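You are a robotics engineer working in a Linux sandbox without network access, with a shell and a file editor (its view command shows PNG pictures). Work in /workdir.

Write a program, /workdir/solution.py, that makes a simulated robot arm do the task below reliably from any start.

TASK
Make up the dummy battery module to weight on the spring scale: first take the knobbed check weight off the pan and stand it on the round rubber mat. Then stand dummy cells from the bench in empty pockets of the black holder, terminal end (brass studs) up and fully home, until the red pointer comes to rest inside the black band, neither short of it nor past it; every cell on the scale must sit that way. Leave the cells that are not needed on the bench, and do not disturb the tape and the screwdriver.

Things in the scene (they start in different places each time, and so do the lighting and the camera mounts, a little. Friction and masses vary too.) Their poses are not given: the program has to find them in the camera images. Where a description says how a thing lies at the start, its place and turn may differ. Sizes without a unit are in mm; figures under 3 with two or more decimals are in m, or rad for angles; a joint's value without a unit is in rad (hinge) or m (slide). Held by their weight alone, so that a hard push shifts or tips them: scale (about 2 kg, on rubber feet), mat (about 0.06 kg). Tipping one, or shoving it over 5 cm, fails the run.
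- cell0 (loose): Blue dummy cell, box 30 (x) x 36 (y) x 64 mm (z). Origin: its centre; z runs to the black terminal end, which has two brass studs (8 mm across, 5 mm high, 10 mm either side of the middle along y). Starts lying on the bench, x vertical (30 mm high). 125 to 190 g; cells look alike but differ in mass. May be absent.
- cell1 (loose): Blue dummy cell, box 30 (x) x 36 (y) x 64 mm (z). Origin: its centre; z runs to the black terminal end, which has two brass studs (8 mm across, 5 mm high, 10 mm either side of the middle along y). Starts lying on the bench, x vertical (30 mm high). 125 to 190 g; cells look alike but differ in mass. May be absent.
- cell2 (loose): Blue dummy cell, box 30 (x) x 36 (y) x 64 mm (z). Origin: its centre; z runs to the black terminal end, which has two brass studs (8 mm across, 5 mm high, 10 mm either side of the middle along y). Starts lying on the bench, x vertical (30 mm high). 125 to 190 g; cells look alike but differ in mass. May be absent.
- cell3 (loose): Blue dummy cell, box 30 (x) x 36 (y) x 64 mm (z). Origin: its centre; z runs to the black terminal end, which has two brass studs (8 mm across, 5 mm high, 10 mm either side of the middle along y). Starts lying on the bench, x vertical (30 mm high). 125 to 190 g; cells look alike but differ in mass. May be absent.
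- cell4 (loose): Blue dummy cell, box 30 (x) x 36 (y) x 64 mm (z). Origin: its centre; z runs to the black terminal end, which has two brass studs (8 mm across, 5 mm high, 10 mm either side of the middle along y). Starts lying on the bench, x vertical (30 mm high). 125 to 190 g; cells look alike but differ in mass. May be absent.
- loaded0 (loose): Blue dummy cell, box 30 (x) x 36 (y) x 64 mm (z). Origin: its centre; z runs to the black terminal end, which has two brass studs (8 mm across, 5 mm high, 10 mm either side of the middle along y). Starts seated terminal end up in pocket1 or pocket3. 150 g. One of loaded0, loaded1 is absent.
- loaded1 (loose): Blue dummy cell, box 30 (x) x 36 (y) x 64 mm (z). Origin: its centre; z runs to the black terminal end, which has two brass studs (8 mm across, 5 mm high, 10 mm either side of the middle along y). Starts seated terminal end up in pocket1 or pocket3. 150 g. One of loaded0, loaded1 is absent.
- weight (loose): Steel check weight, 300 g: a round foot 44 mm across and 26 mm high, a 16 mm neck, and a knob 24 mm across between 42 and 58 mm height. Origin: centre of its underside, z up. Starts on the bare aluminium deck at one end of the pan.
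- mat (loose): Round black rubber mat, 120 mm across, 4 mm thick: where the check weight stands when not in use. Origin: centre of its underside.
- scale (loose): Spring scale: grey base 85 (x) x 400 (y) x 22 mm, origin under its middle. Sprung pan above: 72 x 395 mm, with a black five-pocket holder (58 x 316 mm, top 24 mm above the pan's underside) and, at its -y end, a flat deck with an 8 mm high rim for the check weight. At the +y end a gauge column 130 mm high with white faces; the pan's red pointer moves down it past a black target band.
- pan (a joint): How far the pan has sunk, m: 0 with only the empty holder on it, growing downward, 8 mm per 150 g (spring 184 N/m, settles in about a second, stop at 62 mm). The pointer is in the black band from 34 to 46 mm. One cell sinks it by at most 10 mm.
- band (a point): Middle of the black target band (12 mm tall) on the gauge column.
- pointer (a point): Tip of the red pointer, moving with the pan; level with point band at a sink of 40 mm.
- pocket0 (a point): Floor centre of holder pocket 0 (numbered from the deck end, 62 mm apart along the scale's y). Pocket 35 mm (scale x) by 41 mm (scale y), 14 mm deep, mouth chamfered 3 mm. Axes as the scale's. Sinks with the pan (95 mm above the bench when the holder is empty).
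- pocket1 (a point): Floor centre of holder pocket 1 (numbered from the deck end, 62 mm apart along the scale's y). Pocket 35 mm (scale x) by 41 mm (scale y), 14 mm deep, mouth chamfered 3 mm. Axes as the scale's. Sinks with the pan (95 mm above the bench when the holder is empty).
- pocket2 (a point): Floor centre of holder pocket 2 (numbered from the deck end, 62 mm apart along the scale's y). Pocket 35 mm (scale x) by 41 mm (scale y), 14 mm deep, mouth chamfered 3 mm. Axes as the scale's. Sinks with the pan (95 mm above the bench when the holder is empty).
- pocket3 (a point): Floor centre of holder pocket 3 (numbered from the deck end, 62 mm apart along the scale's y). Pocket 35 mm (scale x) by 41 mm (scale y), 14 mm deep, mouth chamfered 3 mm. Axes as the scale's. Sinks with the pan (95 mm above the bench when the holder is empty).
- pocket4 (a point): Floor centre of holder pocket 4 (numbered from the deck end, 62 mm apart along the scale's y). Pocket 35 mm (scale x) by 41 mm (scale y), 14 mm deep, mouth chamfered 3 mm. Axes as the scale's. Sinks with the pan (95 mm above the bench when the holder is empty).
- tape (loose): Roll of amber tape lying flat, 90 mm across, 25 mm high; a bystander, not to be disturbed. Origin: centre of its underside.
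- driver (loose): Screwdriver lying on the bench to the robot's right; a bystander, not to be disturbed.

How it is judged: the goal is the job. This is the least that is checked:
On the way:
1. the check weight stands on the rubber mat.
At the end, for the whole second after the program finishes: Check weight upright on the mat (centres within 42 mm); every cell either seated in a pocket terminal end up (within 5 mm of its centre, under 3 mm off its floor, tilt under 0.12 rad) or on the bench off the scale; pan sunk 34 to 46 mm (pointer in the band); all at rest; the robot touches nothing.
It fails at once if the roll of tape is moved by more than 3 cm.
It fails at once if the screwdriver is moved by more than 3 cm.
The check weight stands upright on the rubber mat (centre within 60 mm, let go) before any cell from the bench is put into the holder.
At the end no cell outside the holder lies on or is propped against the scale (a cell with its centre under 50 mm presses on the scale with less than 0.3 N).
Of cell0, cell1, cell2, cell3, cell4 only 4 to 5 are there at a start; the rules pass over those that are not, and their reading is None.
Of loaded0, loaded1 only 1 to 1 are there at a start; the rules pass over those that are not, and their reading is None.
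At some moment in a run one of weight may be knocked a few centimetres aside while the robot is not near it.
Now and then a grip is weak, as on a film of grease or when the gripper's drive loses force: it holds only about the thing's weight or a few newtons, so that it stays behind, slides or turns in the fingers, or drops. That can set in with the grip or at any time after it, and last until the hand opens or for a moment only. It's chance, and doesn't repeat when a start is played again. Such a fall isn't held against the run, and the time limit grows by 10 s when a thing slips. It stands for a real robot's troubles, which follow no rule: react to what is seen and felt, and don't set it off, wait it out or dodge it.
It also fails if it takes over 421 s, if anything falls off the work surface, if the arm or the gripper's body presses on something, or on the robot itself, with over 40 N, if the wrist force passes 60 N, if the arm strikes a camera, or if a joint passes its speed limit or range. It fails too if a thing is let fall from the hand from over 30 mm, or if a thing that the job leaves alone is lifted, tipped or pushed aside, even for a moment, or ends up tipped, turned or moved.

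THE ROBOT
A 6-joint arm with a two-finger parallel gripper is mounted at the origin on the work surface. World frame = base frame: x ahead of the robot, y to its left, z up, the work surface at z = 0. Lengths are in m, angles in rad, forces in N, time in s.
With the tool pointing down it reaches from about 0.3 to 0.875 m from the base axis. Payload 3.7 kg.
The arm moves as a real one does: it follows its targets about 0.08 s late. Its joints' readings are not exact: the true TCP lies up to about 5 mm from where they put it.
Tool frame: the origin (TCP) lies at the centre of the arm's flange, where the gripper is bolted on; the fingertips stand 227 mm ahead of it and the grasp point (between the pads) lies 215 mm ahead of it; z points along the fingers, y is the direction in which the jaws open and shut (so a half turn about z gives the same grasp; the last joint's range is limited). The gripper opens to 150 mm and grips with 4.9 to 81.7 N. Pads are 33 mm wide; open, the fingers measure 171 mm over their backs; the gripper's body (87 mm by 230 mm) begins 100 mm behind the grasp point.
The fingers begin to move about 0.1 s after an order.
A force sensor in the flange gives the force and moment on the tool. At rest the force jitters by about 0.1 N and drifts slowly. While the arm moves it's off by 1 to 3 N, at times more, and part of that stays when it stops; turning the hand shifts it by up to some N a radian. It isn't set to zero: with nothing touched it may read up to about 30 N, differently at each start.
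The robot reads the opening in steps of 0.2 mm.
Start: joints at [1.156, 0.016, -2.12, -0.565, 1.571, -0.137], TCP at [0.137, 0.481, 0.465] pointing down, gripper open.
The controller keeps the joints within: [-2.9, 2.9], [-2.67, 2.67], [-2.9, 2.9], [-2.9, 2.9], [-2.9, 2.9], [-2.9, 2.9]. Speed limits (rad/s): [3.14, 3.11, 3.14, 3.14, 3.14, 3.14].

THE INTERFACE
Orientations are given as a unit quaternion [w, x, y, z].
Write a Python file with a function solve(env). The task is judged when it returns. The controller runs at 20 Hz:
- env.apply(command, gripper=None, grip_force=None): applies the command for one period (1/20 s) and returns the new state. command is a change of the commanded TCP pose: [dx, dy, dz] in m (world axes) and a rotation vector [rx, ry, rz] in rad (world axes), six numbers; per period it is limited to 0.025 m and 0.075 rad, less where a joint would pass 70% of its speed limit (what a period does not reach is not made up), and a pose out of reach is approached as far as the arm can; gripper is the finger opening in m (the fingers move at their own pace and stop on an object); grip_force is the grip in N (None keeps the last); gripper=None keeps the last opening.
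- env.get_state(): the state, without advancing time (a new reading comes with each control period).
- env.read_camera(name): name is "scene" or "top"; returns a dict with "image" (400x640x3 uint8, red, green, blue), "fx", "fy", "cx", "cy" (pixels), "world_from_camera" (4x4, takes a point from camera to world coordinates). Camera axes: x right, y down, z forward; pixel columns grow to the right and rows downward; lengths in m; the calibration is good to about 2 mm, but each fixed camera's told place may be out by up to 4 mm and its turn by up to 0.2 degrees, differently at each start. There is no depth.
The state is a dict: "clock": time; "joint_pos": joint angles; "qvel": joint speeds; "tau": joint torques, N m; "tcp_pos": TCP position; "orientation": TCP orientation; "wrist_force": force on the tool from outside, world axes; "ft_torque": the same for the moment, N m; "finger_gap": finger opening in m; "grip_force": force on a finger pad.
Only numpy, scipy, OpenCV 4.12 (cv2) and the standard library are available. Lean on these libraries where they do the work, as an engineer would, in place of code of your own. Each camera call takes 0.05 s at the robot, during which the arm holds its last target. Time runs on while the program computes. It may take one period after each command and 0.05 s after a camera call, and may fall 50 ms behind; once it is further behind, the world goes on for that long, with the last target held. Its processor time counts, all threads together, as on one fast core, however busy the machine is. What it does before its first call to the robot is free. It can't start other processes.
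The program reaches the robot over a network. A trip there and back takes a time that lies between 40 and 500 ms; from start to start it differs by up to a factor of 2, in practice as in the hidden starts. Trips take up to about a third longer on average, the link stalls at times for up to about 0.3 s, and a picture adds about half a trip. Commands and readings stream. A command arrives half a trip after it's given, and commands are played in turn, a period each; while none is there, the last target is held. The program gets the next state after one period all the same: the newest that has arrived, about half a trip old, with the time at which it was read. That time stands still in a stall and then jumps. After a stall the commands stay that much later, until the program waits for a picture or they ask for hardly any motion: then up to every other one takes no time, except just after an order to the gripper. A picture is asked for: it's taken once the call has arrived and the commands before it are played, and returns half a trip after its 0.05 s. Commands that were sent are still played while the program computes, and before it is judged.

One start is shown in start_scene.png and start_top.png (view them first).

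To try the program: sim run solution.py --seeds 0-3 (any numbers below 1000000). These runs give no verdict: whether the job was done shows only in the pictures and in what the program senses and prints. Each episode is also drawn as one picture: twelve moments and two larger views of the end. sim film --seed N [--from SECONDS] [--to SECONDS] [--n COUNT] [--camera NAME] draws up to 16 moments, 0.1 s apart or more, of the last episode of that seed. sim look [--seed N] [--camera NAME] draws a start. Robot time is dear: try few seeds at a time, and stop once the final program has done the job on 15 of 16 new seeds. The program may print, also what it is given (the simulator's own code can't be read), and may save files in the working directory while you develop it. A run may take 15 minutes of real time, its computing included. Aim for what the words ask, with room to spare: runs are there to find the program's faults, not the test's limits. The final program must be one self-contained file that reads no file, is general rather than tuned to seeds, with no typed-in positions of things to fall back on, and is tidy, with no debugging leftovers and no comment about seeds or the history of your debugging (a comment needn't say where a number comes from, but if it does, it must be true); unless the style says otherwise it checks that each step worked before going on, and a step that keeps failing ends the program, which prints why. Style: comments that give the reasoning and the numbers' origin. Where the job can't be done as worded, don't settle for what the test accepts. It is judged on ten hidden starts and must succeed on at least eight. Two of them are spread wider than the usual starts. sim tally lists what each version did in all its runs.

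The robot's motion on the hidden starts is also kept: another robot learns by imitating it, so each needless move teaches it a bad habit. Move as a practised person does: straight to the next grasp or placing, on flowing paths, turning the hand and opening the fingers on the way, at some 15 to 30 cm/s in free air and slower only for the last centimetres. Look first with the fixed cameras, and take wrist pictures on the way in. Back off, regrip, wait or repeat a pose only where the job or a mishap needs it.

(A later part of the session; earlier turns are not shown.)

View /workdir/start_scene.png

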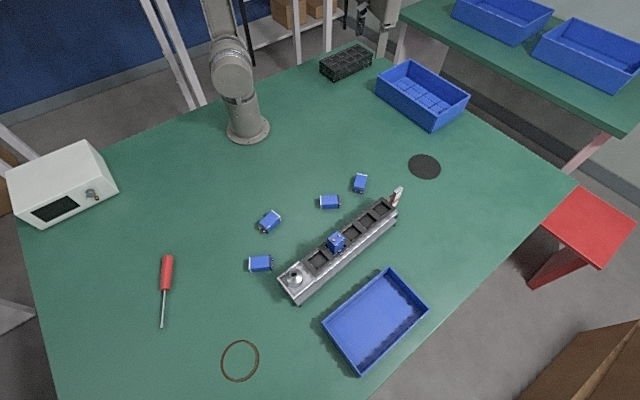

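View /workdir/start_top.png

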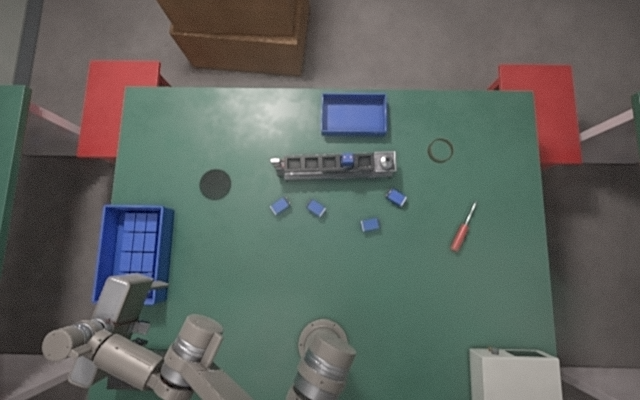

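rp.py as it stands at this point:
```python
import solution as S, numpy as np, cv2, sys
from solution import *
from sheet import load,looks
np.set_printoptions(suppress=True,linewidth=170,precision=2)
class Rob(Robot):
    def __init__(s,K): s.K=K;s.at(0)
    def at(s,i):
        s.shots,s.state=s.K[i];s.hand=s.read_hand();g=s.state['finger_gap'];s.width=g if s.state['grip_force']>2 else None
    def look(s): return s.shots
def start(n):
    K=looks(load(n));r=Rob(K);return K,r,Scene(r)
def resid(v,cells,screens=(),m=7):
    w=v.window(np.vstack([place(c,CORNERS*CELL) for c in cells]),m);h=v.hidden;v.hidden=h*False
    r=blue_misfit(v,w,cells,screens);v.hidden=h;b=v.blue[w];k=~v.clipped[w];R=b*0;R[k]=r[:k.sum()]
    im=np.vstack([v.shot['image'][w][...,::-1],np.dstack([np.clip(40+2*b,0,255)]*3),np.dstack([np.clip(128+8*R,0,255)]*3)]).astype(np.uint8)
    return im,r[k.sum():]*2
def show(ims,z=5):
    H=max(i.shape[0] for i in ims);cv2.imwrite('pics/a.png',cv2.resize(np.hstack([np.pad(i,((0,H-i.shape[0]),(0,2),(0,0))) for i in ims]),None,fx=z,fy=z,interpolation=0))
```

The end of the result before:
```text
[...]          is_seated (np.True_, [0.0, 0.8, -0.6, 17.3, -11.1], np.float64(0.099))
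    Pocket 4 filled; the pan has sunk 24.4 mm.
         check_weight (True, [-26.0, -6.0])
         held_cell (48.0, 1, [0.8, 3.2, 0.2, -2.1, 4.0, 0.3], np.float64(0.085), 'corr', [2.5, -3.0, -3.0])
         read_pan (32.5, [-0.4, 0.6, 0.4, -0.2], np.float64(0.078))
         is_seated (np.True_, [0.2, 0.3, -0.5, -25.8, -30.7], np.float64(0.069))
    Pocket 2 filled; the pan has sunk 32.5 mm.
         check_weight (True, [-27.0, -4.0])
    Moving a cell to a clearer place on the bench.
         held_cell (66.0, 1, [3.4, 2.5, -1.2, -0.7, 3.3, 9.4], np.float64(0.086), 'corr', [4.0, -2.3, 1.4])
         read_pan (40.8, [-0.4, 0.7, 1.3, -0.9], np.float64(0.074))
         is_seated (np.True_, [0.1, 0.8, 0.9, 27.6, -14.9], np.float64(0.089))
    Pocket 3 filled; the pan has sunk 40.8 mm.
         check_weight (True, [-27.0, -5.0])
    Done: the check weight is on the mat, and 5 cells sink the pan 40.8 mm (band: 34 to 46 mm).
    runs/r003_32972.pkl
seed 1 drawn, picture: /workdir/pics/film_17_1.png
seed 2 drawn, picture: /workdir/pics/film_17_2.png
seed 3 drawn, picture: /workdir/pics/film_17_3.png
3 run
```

```bash
cd /workdir; cat > fl.py <<'E'
from rp import *
L=load(sys.argv[1]);A=[e for e in L if e[0]=='apply'];t0,t1=map(float,sys.argv[2:4]) if len(sys.argv)>2 else (0,0)
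F=np.array([e[3]['wrist_force'] for e in A]);T=np.array([e[3]['clock'] for e in A])
d=np.linalg.norm(F-ndimage.median_filter(F,(41,1)),axis=1);print('peaks',[(round(T[i],1),round(d[i],1)) for i in range(1,len(d)-1) if d[i]>4.5 and d[i]>=d[i-1] and d[i]>=d[i+1]])
for e in A:
    s=e[3]
    if t0<=s['clock']<=t1: print(round(s['clock'],2),(e[1][:3]*1e3).round(1),e[2],(arm_points(s['joint_pos'])[2][:3,3]*1e3).round(1),s['wrist_force'].round(1),round(s['finger_gap']*1e3,1),round(s['grip_force'],1))
E
python3 fl.py 3 56.3 61; python3 fl.py 3 5.5 13|cut -c1-130; python3 fl.py 1; python3 fl.py 2
cat > t12.py <<'E'
from rp import *
K,r,sc=start(2);r.at(len(K)-1);sc.weight=pose(sc.mat);print([c[:3,3] for c in sc.loose])
sc.seated={p:np.zeros(2) for p in(3,1,0,4)};print(sc.anchor);sc.sink=.034;pl=Planner(sc)
for f,h in sc.fixtures:print(f[:3,3],h)
for c in sc.loose:
    ob=sc.obstacles(without=c);print(c[:3,3],c[:3,2],len(list(pl.seatings(c,ob))),len(list(itertools.islice(pl.regrips(c,ob),6))),len(pl.rests(c,ob)))
E
python3 t12.py
```

View /workdir/pics/film_17_1.png

```text
peaks [(np.float64(11.6), np.float64(4.6)), (np.float64(18.8), np.float64(6.3)), (np.float64(18.9), np.float64(6.4)), (np.float64(31.1), np.float64(7.1)), (np.float64(31.3), np.float64(7.3)), (np.float64(31.4), np.float64(7.2)), (np.float64(43.8), np.float64(5.8)), (np.float64(43.9), np.float64(6.3)), (np.float64(44.0), np.float64(6.7)), (np.float64(55.7), np.float64(7.8)), (np.float64(55.8), np.float64(8.0)), (np.float64(55.9), np.float64(8.0)), (np.float64(55.9), np.float64(8.1)), (np.float64(58.0), np.float64(38.8)), (np.float64(58.2), np.float64(32.8)), (np.float64(61.8), np.float64(6.0)), (np.float64(61.9), np.float64(6.0)), (np.float64(62.1), np.float64(6.2)), (np.float64(62.2), np.float64(6.1))]
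56.32 [-4.8 -1.9  4.4] {} [526.8 -81.5  23.6] [ 2.  -0.6 -1.8] 35.9 35.0
56.37 [-6.7 -2.6  2.5] {} [526.1 -81.2  24.9] [ 2.1 -0.5 -2.3] 35.9 35.0
56.46 [-7.7 -2.9  0.4] {} [525.4 -80.9  32.1] [ 1.9  0.  -2.6] 35.9 35.0
56.51 [-7.5 -2.8 -1.6] {} [525.6 -81.   38.5] [ 1.4  0.3 -2.1] 35.9 35.0
56.58 [-6.1 -2.2 -3.5] {} [526.7 -81.4  47.4] [ 2.4  0.8 -0.5] 35.9 35.0
56.62 [-4.1 -1.5 -5.1] {} [526.4 -81.3  53.8] [ 1.7  0.5 -2.1] 35.9 35.0
56.67 [-2.1 -0.9 -6.4] {} [526.1 -81.2  61. ] [ 1.8 -0.2 -1.7] 35.9 35.0
56.73 [-0.8 -0.4 -7.3] {} [525.7 -81.1  70.3] [ 3.  -0.  -0.9] 35.9 35.0
56.78 [-0.2 -0.1 -7.6] {} [524.2 -81.4  77.8] [ 3.  -0.2 -1. ] 35.9 35.0
56.83 [-0.   0.  -7.2] {} [521.1 -82.5  84.2] [ 3.9  0.1 -1.1] 35.9 35.0
56.85 [-0.1  0.  -6.3] {} [519.6 -83.   86. ] [ 4.2 -0.1 -0.7] 35.9 35.0
56.89 [-0.1  0.  -5.1] {} [514.4 -84.6  89.6] [3.2 0.4 0.1] 35.9 35.0
56.94 [-0.1  0.  -3.8] {} [506.  -86.8  91.8] [ 3.2 -0.2 -0.2] 35.9 35.0
56.99 [-0.   0.  -2.7] {} [496.6 -89.1  92. ] [ 1.6 -0.5  0.7] 35.9 35.0
57.08 [-0.  0. -2.] {} [481.4 -92.5  87.1] [ 0.8 -0.7 -1.4] 35.9 35.0
57.13 [-0.   0.  -1.6] {} [476.2 -93.7  82.4] [ 1.4  0.7 -0.4] 35.9 35.0
57.18 [-0.   0.  -1.5] {} [473.6 -94.5  76.4] [ 1.  -0.7  0.4] 35.9 35.0
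57.23 [-0.   0.  -1.5] {} [472.6 -94.8  70.3] [ 1.7 -0.   0.8] 35.9 35.0
57.27 [-0.   0.  -1.4] {} [471.9 -94.8  62.3] [ 1.7 -0.3 -1.5] 35.9 35.0
57.33 [-0.   0.  -1.3] {} [471.4 -94.5  54.4] [ 1.4  0.8 -1.4] 35.9 35.0
57.38 [-0.   0.  -1.1] {} [470.8 -94.2  47.2] [ 1.5  0.3 -2. ] 35.9 35.0
57.42 [-0.   0.  -0.8] {} [470.3 -94.   41.4] [ 1.9  0.1 -1.6] 35.9 35.0
57.48 [-0.   0.  -0.5] {} [470.1 -93.8  37. ] [ 2.1 -0.1 -1.5] 35.9 35.0
57.52 [-0.   0.  -0.3] {} [470.1 -93.9  34.1] [ 2.1 -0.3 -1.4] 35.9 35.0
57.58 [-0.   0.  -0.1] {} [470.4 -94.   32.3] [ 2.2  0.5 -1. ] 35.9 35.0
57.62 [-0.  0. -0.] {} [470.8 -94.2  31.1] [ 2.1 -0.1 -0.8] 35.9 35.0
57.67 [0. 0. 0.] {'gripper': np.float64(0.055999999999999994)} [471.1 -94.4  30.2] [ 2.2 -0.5 -1. ] 35.9 35.0
57.71 [0. 0. 0.] {} [471.2 -94.6  29.2] [ 2.8 -0.6 -0.8] 35.9 35.0
57.76 [0. 0. 0.] {} [471.3 -94.7  27.8] [ 2.1 -0.1 -0.3] 35.9 35.0
57.81 [0. 0. 0.] {} [471.2 -94.8  26.3] [ 2.4 -0.3 -0.8] 35.9 35.0
57.87 [0. 0. 0.] {} [470.9 -94.8  24.7] [ 1.9 -0.3 -1. ] 35.9 35.0
57.92 [0. 0. 0.] {} [470.8 -94.8  23.6] [-7.5 -2.3 18.8] 35.9 35.0
57.97 [0. 0. 0.] {} [470.8 -94.8  23.5] [-16.7   2.2  34.4] 35.9 35.1
58.03 [0. 0. 0.] {} [470.8 -94.8  23.6] [-14.4   2.5  30.2] 35.9 35.1
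58.08 [0. 0. 0.] {} [470.8 -94.8  23.6] [-13.5   2.3  28.7] 35.9 35.1
58.13 [0. 0. 0.] {} [470.8 -94.8  23.6] [-13.2   2.2  27.5] 35.9 35.1
58.15 [0. 0. 0.] {} [470.8 -94.8  23.6] [-13.6   2.3  28.2] 35.9 35.1
58.17 [0. 0. 0.] {} [470.8 -94.8  23.6] [-14.2   2.3  28.9] 35.9 35.1
58.22 [0. 0. 0.] {} [470.8 -94.8  23.6] [-13.7   2.3  28.5] 35.9 35.1
58.27 [0. 0. 0.] {} [470.8 -94.9  23.3] [ 2.4 -0.   1.4] 38.8 0.0
58.38 [0. 0. 0.] {} [470.5 -94.8  22.5] [ 2.  -0.   0.7] 53.3 0.0
58.43 [ 0.  -0.   0.2] {'gripper': np.float64(0.060000000000000005)} [470.5 -94.8  22.3] [ 2.1 -0.1  0.6] 55.0 0.0
58.48 [ 0.  -0.   0.7] {} [470.6 -94.8  22.3] [2.  0.  0.7] 55.6 0.0
58.49 [ 0.  -0.   1.7] {} [470.6 -94.8  22.3] [1.8 0.2 0.6] 55.8 0.0
58.54 [ 0.1 -0.   3.2] {} [470.7 -94.9  22.2] [2.1 0.  0.6] 55.9 0.0
58.55 [ 0.1 -0.   4.8] {} [470.7 -94.9  22.2] [ 2.2 -0.1  0.6] 55.9 0.0
58.67 [0.2 0.1 6.1] {} [470.8 -95.   22.3] [ 2.  -0.   0.4] 55.9 0.0
58.73 [0.8 0.8 6.9] {} [470.8 -95.   22.3] [ 1.7 -0.1  0.2] 55.9 0.0
58.77 [1.8 2.  6.8] {} [470.8 -95.   22.2] [ 2.  -0.   0.2] 55.9 0.0
58.84 [3.3 3.8 6.1] {} [470.7 -94.9  22.2] [1.7 0.2 0.3] 55.9 0.0
58.89 [4.8 5.8 5.1] {} [470.7 -94.9  22.1] [1.9 0.  0.5] 55.9 0.0
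58.94 [6.  7.8 4.2] {} [470.6 -94.9  22. ] [ 1.7 -0.   0.5] 55.9 0.0
58.96 [6.6 9.5 3.3] {} [470.5 -94.8  22. ] [1.9 0.1 0.6] 56.6 0.0
59.01 [ 6.7 10.6  2.5] {} [470.1 -94.6  22. ] [ 2.   0.2 -0.2] 58.8 0.0
59.06 [ 6.2 11.2  1.9] {} [469.6 -94.4  22.9] [ 2.2 -0.  -0.3] 59.6 0.0
59.11 [ 5.5 11.5  1.2] {} [469.4 -94.3  25.5] [ 2.9  0.5 -0.9] 59.8 0.0
59.17 [ 4.8 11.8  0.6] {} [469.4 -94.4  31.6] [ 1.4  0.1 -1. ] 60.0 0.0
59.23 [ 4.1 12.   0. ] {} [469.4 -94.9  37.7] [ 1.5  0.  -0.3] 60.0 0.0
59.27 [ 3.3 12.2 -0.6] {} [469.5 -95.4  44.3] [ 2.  -0.1 -0.5] 60.0 0.0
59.34 [ 2.5 12.2 -1.2] {} [469.6 -95.9  52.8] [ 1.7 -0.4 -0.1] 60.0 0.0
59.39 [ 1.7 12.2 -1.7] {} [469.6 -96.1  57.9] [ 1.3 -1.   1.1] 60.0 0.0
59.44 [ 0.9 12.1 -2.3] {} [469.8 -96.   61.9] [ 1.3 -0.5  0.6] 60.0 0.0
59.46 [ 0.1 11.9 -2.8] {} [469.8 -95.9  63. ] [ 1.3 -0.9  0.6] 60.0 0.0
59.51 [-0.7 11.7 -3.3] {} [470.1 -95.3  65.8] [ 2.5 -1.   0.8] 60.0 0.0
59.56 [-1.5 11.4 -3.8] {} [470.4 -94.5  68.1] [1.9 0.3 0.2] 60.0 0.0
59.62 [-2.1 10.9 -4.2] {} [470.8 -93.3  70.8] [3.  0.6 0.5] 60.0 0.0
59.67 [-2.6 10.  -4.8] {} [471.  -92.4  72.7] [2.6 0.1 1. ] 60.0 0.0
59.73 [-2.7  8.5 -5.3] {} [471.1 -91.6  74.5] [1.  0.3 0.1] 60.0 0.0
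59.76 [-2.4  6.6 -6. ] {} [471.2 -91.1  75.8] [ 1.2 -0.2 -1.7] 60.0 0.0
59.8 [-1.8  4.5 -6.6] {} [471.4 -90.6  77.7] [ 2.1  0.  -0.7] 60.0 0.0
59.85 [-1.1  2.7 -7.2] {} [471.7 -90.   80. ] [ 1.8 -0.7 -0. ] 60.0 0.0
59.9 [-0.5  1.2 -7.6] {} [471.9 -89.4  82.1] [1.9 0.5 0.1] 60.0 0.0
59.96 [-0.2  0.4 -7.8] {} [472.1 -88.7  84.3] [ 2.3  1.1 -0.5] 60.0 0.0
60.01 [-0.1  0.1 -7.6] {} [472.2 -88.1  86.1] [ 1.4 -0.2 -0.4] 60.0 0.0
60.06 [-0.1 -0.  -6.9] {} [472.7 -87.6  88.1] [ 1.9 -0.1 -0.4] 60.0 0.0
60.08 [-0.1 -0.  -6. ] {} [472.8 -87.3  89. ] [ 2.7  0.5 -0.2] 60.0 0.0
60.1 [-0.1 -0.  -4.9] {} [472.9 -87.1  89.6] [ 2.3  0.7 -0.5] 60.0 0.0
60.15 [-0.  -0.  -3.9] {} [473.1 -86.4  91.2] [ 2.4  0.5 -0. ] 60.0 0.0
60.2 [-0.  -0.  -3.1] {} [473.4 -85.7  92.5] [ 1.8  0.1 -0.2] 60.0 0.0
60.32 [-0.  -0.  -2.5] {} [474.  -83.6  91.3] [ 2.   0.  -0.8] 60.0 0.0
60.37 [-0. -0. -2.] {} [474.1 -82.9  88.1] [ 2.  -0.4 -0.3] 60.0 0.0
60.44 [-0.  -0.  -1.6] {} [474.2 -82.5  79.9] [1.8 0.9 0.4] 60.0 0.0
60.49 [-0.  -0.  -1.1] {} [474.2 -82.6  72.9] [1.6 0.5 0.1] 60.0 0.0
60.54 [-0.  -0.  -0.6] {} [474.1 -82.8  65.3] [2.4 0.1 0.6] 60.0 0.0
60.57 [-0.  -0.  -0.3] {} [474.  -82.9  61.5] [ 1.8  0.2 -0.1] 60.0 0.0
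60.6 [-0.  -0.  -0.1] {} [473.8 -83.   56.7] [ 2.4  0.8 -1.7] 60.0 0.0
60.65 [-0. -0. -0.] {} [473.6 -83.1  50. ] [ 1.6  0.3 -0.8] 60.0 0.0
60.7 [0. 0. 0.] {'gripper': 0.0, 'grip_force': 35.0} [473.3 -83.1  44.4] [ 1.7  0.  -1.1] 60.0 0.0
60.79 [0. 0. 0.] {} [473.2 -83.1  37. ] [ 2.  -0.2  0.1] 60.0 0.0
60.84 [0. 0. 0.] {} [473.3 -83.1  34.3] [ 1.6 -0.7  0. ] 60.0 0.0
60.89 [0. 0. 0.] {} [473.4 -83.2  32.2] [ 2.3 -0.  -0.1] 60.0 0.0
60.91 [0. 0. 0.] {} [473.4 -83.2  31.6] [ 2.4 -0.4  0.5] 60.0 0.0
60.96 [0. 0. 0.] {} [473.4 -83.2  30. ] [ 1.8 -0.3  0.4] 60.0 0.0
peaks [(np.float64(11.6), np.float64(4.6)), (np.float64(18.8), np.float64(6.3)), (np.float64(18.9), np.float64(6.4)), (np.float64(
5.51 [-0.   0.  -1.8] {} [ 652.2 -169.8  173.5] [ 2.7 -2.  -0.3] 80.0 0.0
5.56 [-0.   0.  -1.3] {} [ 654.2 -172.4  166.9] [ 3.1 -1.9  0.3] 80.0 0.0
5.61 [-0.   0.  -0.8] {} [ 655.1 -173.5  159.7] [ 2.9 -2.1  0.4] 80.0 0.0
5.63 [-0.   0.  -0.4] {} [ 655.3 -173.7  155.8] [ 2.5 -1.9  0.4] 80.0 0.0
5.68 [-0.   0.  -0.2] {} [ 655.1 -173.6  148.1] [ 1.8 -1.6  0.7] 80.0 0.0
5.73 [-0.  0. -0.] {} [ 654.6 -173.4  140.7] [ 1.9 -1.5  1.1] 80.0 0.0
5.78 [0. 0. 0.] {'gripper': 0.0, 'grip_force': 20.0} [ 654.2 -173.3  134.2] [ 2.4 -1.7 -0.4] 80.0 0.0
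5.85 [0. 0. 0.] {} [ 654.1 -173.2  127.4] [ 1.7 -1.3 -0.6] 80.0 0.0
5.9 [0. 0. 0.] {} [ 654.2 -173.3  123.6] [ 1.4 -0.8 -0.5] 80.0 0.0
5.95 [0. 0. 0.] {} [ 654.4 -173.3  120.7] [ 2.4 -1.3 -0.3] 80.0 0.0
5.99 [0. 0. 0.] {} [ 654.6 -173.4  118.8] [ 1.7 -0.8  0.1] 80.0 0.0
6.04 [0. 0. 0.] {} [ 654.8 -173.4  116.9] [ 1.7 -0.9  0.4] 80.0 0.0
6.09 [0. 0. 0.] {} [ 654.9 -173.3  115.4] [ 2.  -0.8  0.3] 80.0 0.0
6.12 [0. 0. 0.] {} [ 654.9 -173.3  114.8] [ 2.  -0.8  0.3] 80.0 0.0
6.16 [0. 0. 0.] {} [ 654.9 -173.2  114. ] [ 2.2 -1.   0.4] 80.0 0.0
6.21 [0. 0. 0.] {} [ 654.9 -173.   113.4] [ 2.1 -1.3  0.6] 80.0 0.0
6.26 [0. 0. 0.] {} [ 655.  -172.9  113.1] [ 2.3 -0.9  0.8] 80.0 0.0
6.32 [0. 0. 0.] {} [ 655.1 -172.9  113.1] [ 2.2 -0.9  0.8] 78.8 0.0
6.37 [0. 0. 0.] {} [ 655.1 -172.8  113.2] [ 2.1 -1.1  0.7] 72.7 0.0
6.42 [0. 0. 0.] {} [ 655.1 -172.8  113.2] [ 2.2 -1.   0.6] 65.0 0.0
6.44 [0. 0. 0.] {} [ 655.1 -172.8  113.2] [ 2.3 -0.9  0.8] 60.9 0.0
6.48 [0. 0. 0.] {} [ 655.1 -172.7  113.2] [ 2.1 -1.   1. ] 53.6 0.0
6.53 [0. 0. 0.] {} [ 655.1 -172.7  113.1] [ 2.  -0.9  1.2] 45.0 0.0
6.58 [0. 0. 0.] {} [ 655.1 -172.7  113. ] [ 2.1 -0.8  1. ] 36.1 0.0
6.71 [0. 0. 0.] {} [ 655.1 -172.4  112.8] [ 2.4 -0.5  1. ] 23.5 20.0
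6.76 [0. 0. 0.] {} [ 655.1 -172.4  112.8] [ 2.5 -0.1  1.4] 23.5 20.0
6.81 [0. 0. 0.] {} [ 655.1 -172.4  112.8] [ 2.3 -0.   1.7] 23.5 20.0
6.86 [ 0.  -0.   0.2] {} [ 655.1 -172.3  112.7] [2.5 1.  1.3] 23.4 20.0
6.91 [ 0.  -0.   0.7] {} [ 655.1 -172.2  112.7] [2.5 0.7 0.9] 23.4 20.0
6.95 [ 0.  -0.   1.7] {} [ 655.1 -172.2  112.7] [2.3 0.8 1. ] 23.4 20.0
7.0 [ 0.  -0.   3.2] {} [ 655.1 -172.2  112.7] [2.6 0.5 1.3] 23.4 20.0
7.05 [ 0.1 -0.   4.8] {} [ 655.1 -172.2  112.7] [2.5 0.6 1.2] 23.4 20.0
7.08 [ 0.1 -0.   6.2] {} [ 655.1 -172.2  112.7] [2.5 0.6 1. ] 23.4 20.0
7.12 [ 0.  -0.   7.3] {} [ 655.1 -172.2  112.7] [2.5 0.8 1.1] 23.4 20.0
7.17 [ 0.  -0.   7.8] {} [ 655.1 -172.2  112.7] [2.5 0.6 1. ] 23.4 20.0
7.22 [ 0. -0.  8.] {} [ 655.1 -172.2  112.7] [2.6 0.6 0.8] 23.4 20.0
7.28 [ 0. -0.  8.] {} [ 655.1 -172.2  112.7] [2.5 1.  1. ] 23.4 20.0
7.32 [ 0. -0.  8.] {} [ 655.1 -172.2  112.7] [2.6 1.  1.1] 23.4 20.0
7.38 [ 0. -0.  8.] {} [ 654.6 -172.1  112.6] [ 3.2 -0.3  0.4] 23.4 20.0
7.46 [ 0. -0.  8.] {} [ 653.5 -172.   115. ] [ 2.4 -1.1 -2.9] 23.4 20.0
7.51 [ 0. -0.  8.] {} [ 653.2 -171.9  119. ] [ 2.7 -1.3 -4.7] 23.4 20.0
7.56 [ 0. -0.  8.] {} [ 653.8 -172.1  124.7] [ 2.5 -1.6 -2.9] 23.4 20.0
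7.59 [ 0. -0.  8.] {} [ 654.4 -172.4  128.3] [ 2.6 -1.8 -2.7] 23.4 20.0
7.64 [-0.   0.2  7.9] {} [ 654.6 -172.5  133.4] [ 2.  -1.4 -3.8] 23.4 20.0
7.69 [-0.2  1.   7.3] {} [ 654.3 -172.3  139.3] [ 1.7 -1.5 -4.5] 23.4 20.0
7.74 [-0.5  2.6  6.2] {} [ 654.2 -172.3  146.7] [ 1.5 -1.7 -4.2] 23.4 20.0
7.79 [-0.8  4.9  4.6] {} [ 654.4 -172.4  155.1] [ 1.5 -1.7 -3.1] 23.4 20.0
7.84 [-1.3  7.6  2.7] {} [ 654.7 -172.5  163.7] [ 1.5 -2.2 -3. ] 23.4 20.0
7.89 [-1.7 10.1  0.9] {} [ 655.  -172.6  172.1] [ 1.6 -1.9 -1.9] 23.4 20.0
7.94 [-2.1 12.1 -0.5] {} [ 655.1 -172.7  179.7] [ 2.  -1.1 -2.5] 23.4 20.0
7.99 [-2.3 13.2 -1.3] {} [ 654.9 -172.6  187.1] [ 0.7 -1.  -3.3] 23.4 20.0
8.04 [-2.4 13.6 -1.6] {} [ 654.8 -172.5  194.7] [ 1.9 -1.3 -3.2] 23.4 20.0
8.11 [-2.5 13.7 -1.6] {} [ 654.8 -172.5  205.4] [ 2.1 -1.9 -2.3] 23.4 20.0
8.16 [-2.5 13.7 -1.6] {} [ 654.8 -172.5  213.4] [ 2.2 -1.6 -3.6] 23.4 20.0
8.21 [-2.5 13.7 -1.6] {} [ 654.8 -172.2  221.2] [ 1.2 -2.5 -3.4] 23.4 20.0
8.26 [-2.5 13.7 -1.6] {} [ 654.6 -170.7  228.2] [ 1.3 -2.  -2.1] 23.4 20.0
8.31 [-2.5 13.7 -1.6] {} [ 654.2 -167.   233.9] [ 2.1 -3.4 -1.2] 23.4 20.0
8.36 [-2.5 13.7 -1.6] {} [ 653.6 -160.7  237.9] [ 2.9 -3.3 -1.3] 23.4 20.0
8.38 [-2.4 13.7 -1.6] {} [ 653.2 -158.   238.7] [ 2.8 -3.6 -1.7] 23.4 20.0
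8.43 [-2.5 13.7 -1.6] {} [ 651.4 -147.8  239.7] [ 2.4 -3.8 -1.5] 23.4 20.0
8.47 [-2.5 13.7 -1.6] {} [ 648.8 -135.3  238.5] [ 2.3 -2.3 -1.9] 23.4 20.0
8.53 [-2.5 13.7 -1.6] {} [ 646.  -121.6  236.5] [ 2.7 -1.9 -2.9] 23.4 20.0
8.6 [-2.5 13.7 -1.6] {} [ 641.8 -100.5  233.4] [ 2.4 -1.1 -2.7] 23.4 20.0
8.65 [-2.5 13.7 -1.6] {} [639.2 -86.6 231.5] [ 2.9 -0.8 -2.2] 23.4 20.0
8.69 [-2.5 13.7 -1.6] {} [637.1 -75.  230.1] [ 2.1 -1.1 -2.5] 23.4 20.0
8.71 [-2.5 13.7 -1.6] {} [636.3 -70.4 229.6] [ 2.3 -0.9 -3.2] 23.4 20.0
8.76 [-2.5 13.7 -1.6] {} [633.8 -56.7 228. ] [ 2.4 -1.2 -3.2] 23.4 20.0
8.81 [-2.5 13.7 -1.6] {} [631.4 -43.  226.4] [ 2.3 -1.9 -2.4] 23.4 20.0
8.86 [-2.5 13.7 -1.6] {} [628.9 -29.4 224.8] [ 2.  -1.6 -3.5] 23.4 20.0
8.91 [-2.5 13.7 -1.6] {} [626.4 -15.7 223.2] [ 2.1 -1.9 -3.1] 23.4 20.0
8.96 [-2.5 13.7 -1.6] {} [624.   -2.  221.5] [ 3.1 -1.7 -3.1] 23.4 20.0
9.01 [-2.5 13.7 -1.6] {} [621.5  11.6 219.9] [ 3.2 -1.9 -3.1] 23.4 20.0
9.07 [-2.5 13.7 -1.6] {} [618.6  27.5 218. ] [ 3.  -0.5 -3. ] 23.4 20.0
9.12 [-2.5 13.7 -1.6] {} [616.1  41.2 216.4] [ 3.3 -1.6 -3. ] 23.4 20.0
9.17 [-2.5 13.7 -1.6] {} [613.7  54.8 214.8] [ 2.9 -0.9 -2.1] 23.4 20.0
9.22 [-2.5 13.7 -1.6] {} [611.2  68.5 213.2] [ 2.  -0.9 -2.7] 23.4 20.0
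9.27 [-2.5 13.7 -1.6] {} [608.7  82.1 212. ] [ 1.4 -1.2 -3.4] 23.4 20.0
9.32 [-2.5 13.7 -1.6] {} [606.4  95.8 210.9] [ 1.7 -2.1 -2.9] 23.4 20.0
9.35 [-2.5 13.7 -1.6] {} [604.8 104.9 210.1] [ 1.7 -1.2 -2.7] 23.4 20.0
9.4 [-2.4 13.7 -1.6] {} [602.4 118.5 208.7] [ 2.2 -1.5 -2.3] 23.4 20.0
9.45 [-2.4 13.7 -1.6] {} [599.9 132.2 207.1] [ 1.3 -1.9 -2.2] 23.4 20.0
9.5 [-2.4 13.6 -1.7] {} [597.4 145.8 205.5] [ 3.3 -2.4 -1.5] 23.4 20.0
9.58 [-2.4 13.2 -1.8] {} [592.8 168.5 202.2] [ 1.3 -1.2 -2. ] 23.4 20.0
9.63 [-2.3 12.1 -2.4] {} [590.  182.1 200.2] [ 1.8 -0.6 -2.8] 23.4 20.0
9.66 [-1.9 10.2 -3.3] {} [588.7 188.9 199.4] [ 2.  -1.1 -2.4] 23.4 20.0
9.66 [-1.5  7.7 -4.5] {} [588.7 188.9 199.4] [ 2.  -1.1 -2.4] 23.4 20.0
9.68 [-1.   5.  -5.7] {} [587.5 195.7 198.5] [ 2.1 -1.6 -2.3] 23.4 20.0
9.73 [-0.5  2.7 -6.8] {} [585.  209.4 196.9] [ 2.4 -1.7 -2.6] 23.4 20.0
9.78 [-0.2  1.  -7.5] {} [582.6 223.  195.4] [ 2.  -0.6 -3. ] 23.4 20.0
9.93 [-0.   0.2 -7.9] {} [575.3 263.9 190.5] [ 1.4 -1.5 -1.6] 23.4 20.0
9.98 [-0. -0. -8.] {} [572.8 277.6 188.9] [ 2.7 -1.7 -3.9] 23.4 20.0
10.0 [-0. -0. -8.] {} [572.  282.1 188.4] [ 2.5 -1.  -3.8] 23.4 20.0
10.05 [-0. -0. -8.] {} [569.6 295.8 186.8] [ 2.4 -0.3 -3.7] 23.4 20.0
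10.1 [-0. -0. -8.] {} [567.3 309.2 185.2] [ 3.1  0.  -2.7] 23.4 20.0
10.19 [-0. -0. -8.] {} [563.3 331.8 181.1] [ 1.9  0.7 -2.7] 23.4 20.0
10.24 [-0. -0. -8.] {} [561.6 341.6 177.8] [ 2.7 -0.4 -2.2] 23.4 20.0
10.29 [-0.  -0.  -7.9] {} [560.6 348.9 173.3] [ 2.3  0.1 -1.2] 23.4 20.0
10.35 [-0.  -0.  -7.5] {} [560.3 354.  166.3] [ 1.7  0.4 -2.3] 23.4 20.0
10.4 [-0.  -0.  -6.7] {} [560.3 355.9 159.2] [ 2.1  1.1 -2.6] 23.4 20.0
10.45 [-0.  -0.  -5.6] {} [560.2 356.3 151.2] [ 1.3 -0.3 -2.5] 23.4 20.0
10.49 [-0.  -0.  -4.3] {} [560.  356.2 144.2] [ 1.2 -0.5 -1.7] 23.4 20.0
10.54 [-0.  -0.  -3.1] {} [559.7 356.  135.9] [ 2.5 -0.1 -2.1] 23.4 20.0
10.59 [-0.  -0.  -2.2] {} [559.6 356.  127.7] [ 2.  -0.6 -3. ] 23.4 20.0
10.62 [-0.  -0.  -1.7] {} [559.6 355.9 122.3] [ 2.5 -1.4 -3.7] 23.4 20.0
10.62 [-0.  -0.  -1.5] {} [559.6 355.9 122.3] [ 2.5 -1.4 -3.7] 23.4 20.0
10.65 [-0.  -0.  -1.5] {} [559.3 355.8 118.4] [ 1.8 -0.4 -5.3] 23.4 20.0
10.7 [-0.  -0.  -1.5] {} [559.  355.6 111.8] [ 2.2 -1.2 -3.4] 23.4 20.0
10.75 [-0.  -0.  -1.4] {} [559.5 355.9 105.9] [ 2.9 -0.5 -2.7] 23.4 20.0
10.91 [-0.  -0.  -1.2] {} [559.6 355.9  82.1] [ 2.1 -0.5 -2.6] 23.4 20.0
10.95 [-0.  -0.  -0.9] {} [559.3 355.8  76. ] [ 2.3 -0.2 -4.1] 23.4 20.0
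10.96 [-0.  -0.  -0.7] {} [559.2 355.7  74.9] [ 1.9 -0.3 -3.6] 23.4 20.0
11.01 [-0.  -0.  -0.4] {} [558.9 355.6  69. ] [ 3.1 -0.6 -3.9] 23.4 20.0
11.06 [-0.  -0.  -0.2] {} [558.9 355.6  64.6] [ 1.6 -0.3 -2.7] 23.4 20.0
11.08 [-0. -0. -0.] {} [558.9 355.6  63. ] [ 2.6 -0.1 -4.1] 23.4 20.0
11.18 [-0. -0. -0.] {} [559.6 355.7  59.4] [ 2.3 -0.5 -3.1] 23.4 20.0
11.22 [0. 0. 0.] {'gripper': 0.048} [560.1 355.7  58.4] [ 2.  -0.7 -2.4] 23.4 20.0
11.28 [0. 0. 0.] {} [560.5 355.8  57.3] [ 2.  -0.5 -3.1] 23.4 20.0
11.32 [0. 0. 0.] {} [560.7 355.8  56.1] [ 2.1 -0.8 -3.4] 23.4 20.0
11.38 [0. 0. 0.] {} [560.7 355.7  54.7] [ 2.3 -0.2 -2.6] 23.4 20.0
11.43 [0. 0. 0.] {} [560.6 355.6  53.2] [ 2.  -0.5 -3.2] 23.4 20.0
11.47 [0. 0. 0.] {} [560.5 355.5  52.1] [ 1.8 -0.3 -2.2] 23.4 20.0
11.52 [0. 0. 0.] {} [561.  355.7  51.6] [ 3.4 -0.1  1.2] 23.4 20.0
11.57 [0. 0. 0.] {} [561.3 355.7  51.4] [ 1.6 -0.3  3.4] 23.4 20.0
11.65 [0. 0. 0.] {} [561.3 355.7  51. ] [ 2.1 -0.3  3.6] 23.4 20.0
11.7 [0. 0. 0.] {} [561.2 355.7  50.9] [ 2.2 -0.4  3.5] 23.4 20.0
11.75 [0. 0. 0.] {} [561.1 355.6  50.7] [ 1.7 -0.6 -0.8] 24.6 0.0
11.81 [0. 0. 0.] {} [560.8 355.5  50.2] [ 1.7 -0.5 -0.6] 31.7 0.0
11.86 [0. 0. 0.] {} [560.6 355.4  49.9] [ 2.1 -0.5 -0.5] 39.6 0.0
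11.91 [0. 0. 0.] {} [560.6 355.3  49.7] [ 2.4 -0.5 -0.5] 45.1 0.0
11.94 [0.  0.  0.2] {} [560.5 355.3  49.7] [ 2.  -0.2 -0.2] 46.6 0.0
11.99 [0.  0.  0.7] {} [560.5 355.3  49.7] [ 2.4 -0.3 -0.2] 47.4 0.0
12.04 [0.  0.  1.7] {} [560.5 355.3  49.7] [ 2.2 -0.3 -0.3] 47.8 0.0
12.07 [0.  0.  3.2] {} [560.5 355.3  49.7] [ 2.3 -0.4 -0.3] 48.0 0.0
12.12 [0.1 0.  4.8] {} [560.5 355.3  49.7] [ 2.2 -0.2 -0.1] 48.0 0.0
12.17 [0.1 0.  6.4] {} [560.5 355.3  49.7] [ 2.4 -0.6 -0.3] 48.0 0.0
12.22 [0.1 0.  7.8] {} [560.5 355.3  49.7] [ 2.1 -0.4 -0.2] 48.0 0.0
12.26 [0.1 0.  9.1] {} [560.5 355.3  49.6] [ 2.5 -0.4  0. ] 48.0 0.0
12.31 [ 0.1  0.  10.4] {} [560.4 355.3  49.6] [ 2.5 -0.4 -0.1] 48.0 0.0
12.36 [ 0.1  0.  11.4] {} [560.4 355.3  49.6] [ 2.6 -0.4 -0.1] 48.0 0.0
12.44 [ 0.   0.  11.7] {} [560.3 355.2  49.4] [ 2.4 -0.4 -0. ] 48.0 0.0
12.49 [-0.1 -0.  10.9] {} [559.8 355.   49.2] [ 2.5 -0.2 -0.8] 48.0 0.0
12.54 [-0.2 -0.1  9. ] {} [559.2 354.7  49.8] [ 2.4  0.1 -1. ] 48.0 0.0
12.56 [-0.1 -0.1  6.4] {} [559.  354.6  50.3] [ 2.7 -0.1 -1. ] 48.0 0.0
12.57 [-0.1 -0.   3.8] {} [558.8 354.5  51. ] [ 2.8  0.2 -1.4] 48.0 0.0
12.62 [-0.  -0.   1.8] {} [558.6 354.3  54.6] [ 2.1 -1.2 -1.7] 48.0 0.0
12.68 [-0.  -0.   0.5] {} [558.8 354.4  60.4] [ 2.2 -0.6 -1.3] 48.0 0.0
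12.72 [-0.  -0.   0.1] {} [559.2 354.7  68. ] [ 2.7 -0.  -0.8] 48.0 0.0
12.78 [0. 0. 0.] {} [559.6 354.8  76.9] [ 2.3 -0.3 -0.6] 48.0 0.0
12.82 [0. 0. 0.] {} [559.8 354.9  86.8] [ 2.3 -0.6 -1.2] 48.0 0.0
peaks [(np.float64(11.3), np.float64(9.1)), (np.float64(28.1), np.float64(7.0)), (np.float64(28.2), np.float64(7.1)), (np.float64(40.0), np.float64(5.9)), (np.float64(40.0), np.float64(5.5)), (np.float64(53.2), np.float64(5.6))]
0.0 [0. 0. 0.] {} [136.9 480.3 249.8] [-0.2 -1.3 -6.1] 149.9 0.0
0.0 [0. 0. 0.] {} [136.9 480.3 249.8] [-0.2 -1.3 -6.1] 149.9 0.0
peaks [(np.float64(12.0), np.float64(4.9)), (np.float64(31.2), np.float64(4.9)), (np.float64(31.4), np.float64(6.8)), (np.float64(31.5), np.float64(7.1)), (np.float64(31.6), np.float64(7.1)), (np.float64(46.9), np.float64(5.6))]
0.0 [0. 0. 0.] {} [136.9 480.3 249.8] [ 0.4 -4.4 -1.8] 149.9 0.0
0.0 [0. 0. 0.] {} [136.9 480.3 249.8] [ 0.4 -4.4 -1.8] 149.9 0.0
[array([ 0.5 , -0.05,  0.01]), array([ 0.49, -0.24,  0.01]), array([0.45, 0.27, 0.01]), array([0.41, 0.13, 0.02]), array([ 0.4 , -0.14,  0.01])]
3
[ 0.64 -0.4   0.02] [0.05 0.05 0.02]
[ 0.47 -0.49  0.02] [0.1  0.02 0.02]
[0.04 0.01 0.02] [0.05 0.09 0.02]
[-0.02 -0.64  0.02] [0.03 0.14 0.02]
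[-0.04 -0.74  0.02] [0.03 0.01 0.02]
[-0.12 -0.77  0.02] [0.01 0.01 0.02]
[ 0.84 -0.1   0.06] [0.13 0.09 0.06]
[0.34 0.67 0.06] [0.11 0.14 0.06]
[ 0.5  -0.05  0.01] [ 0.46  0.89 -0.  ] 0 6 162
[ 0.49 -0.24  0.01] [ 0.66 -0.75 -0.  ] 4 6 158
[0.45 0.27 0.01] [ 0.45  0.89 -0.  ] 3 6 170
[0.41 0.13 0.02] [ 0.4  -0.92 -0.  ] 0 6 200
[ 0.4  -0.14  0.01] [ 0.55 -0.83  0.  ] 3 6 184
```

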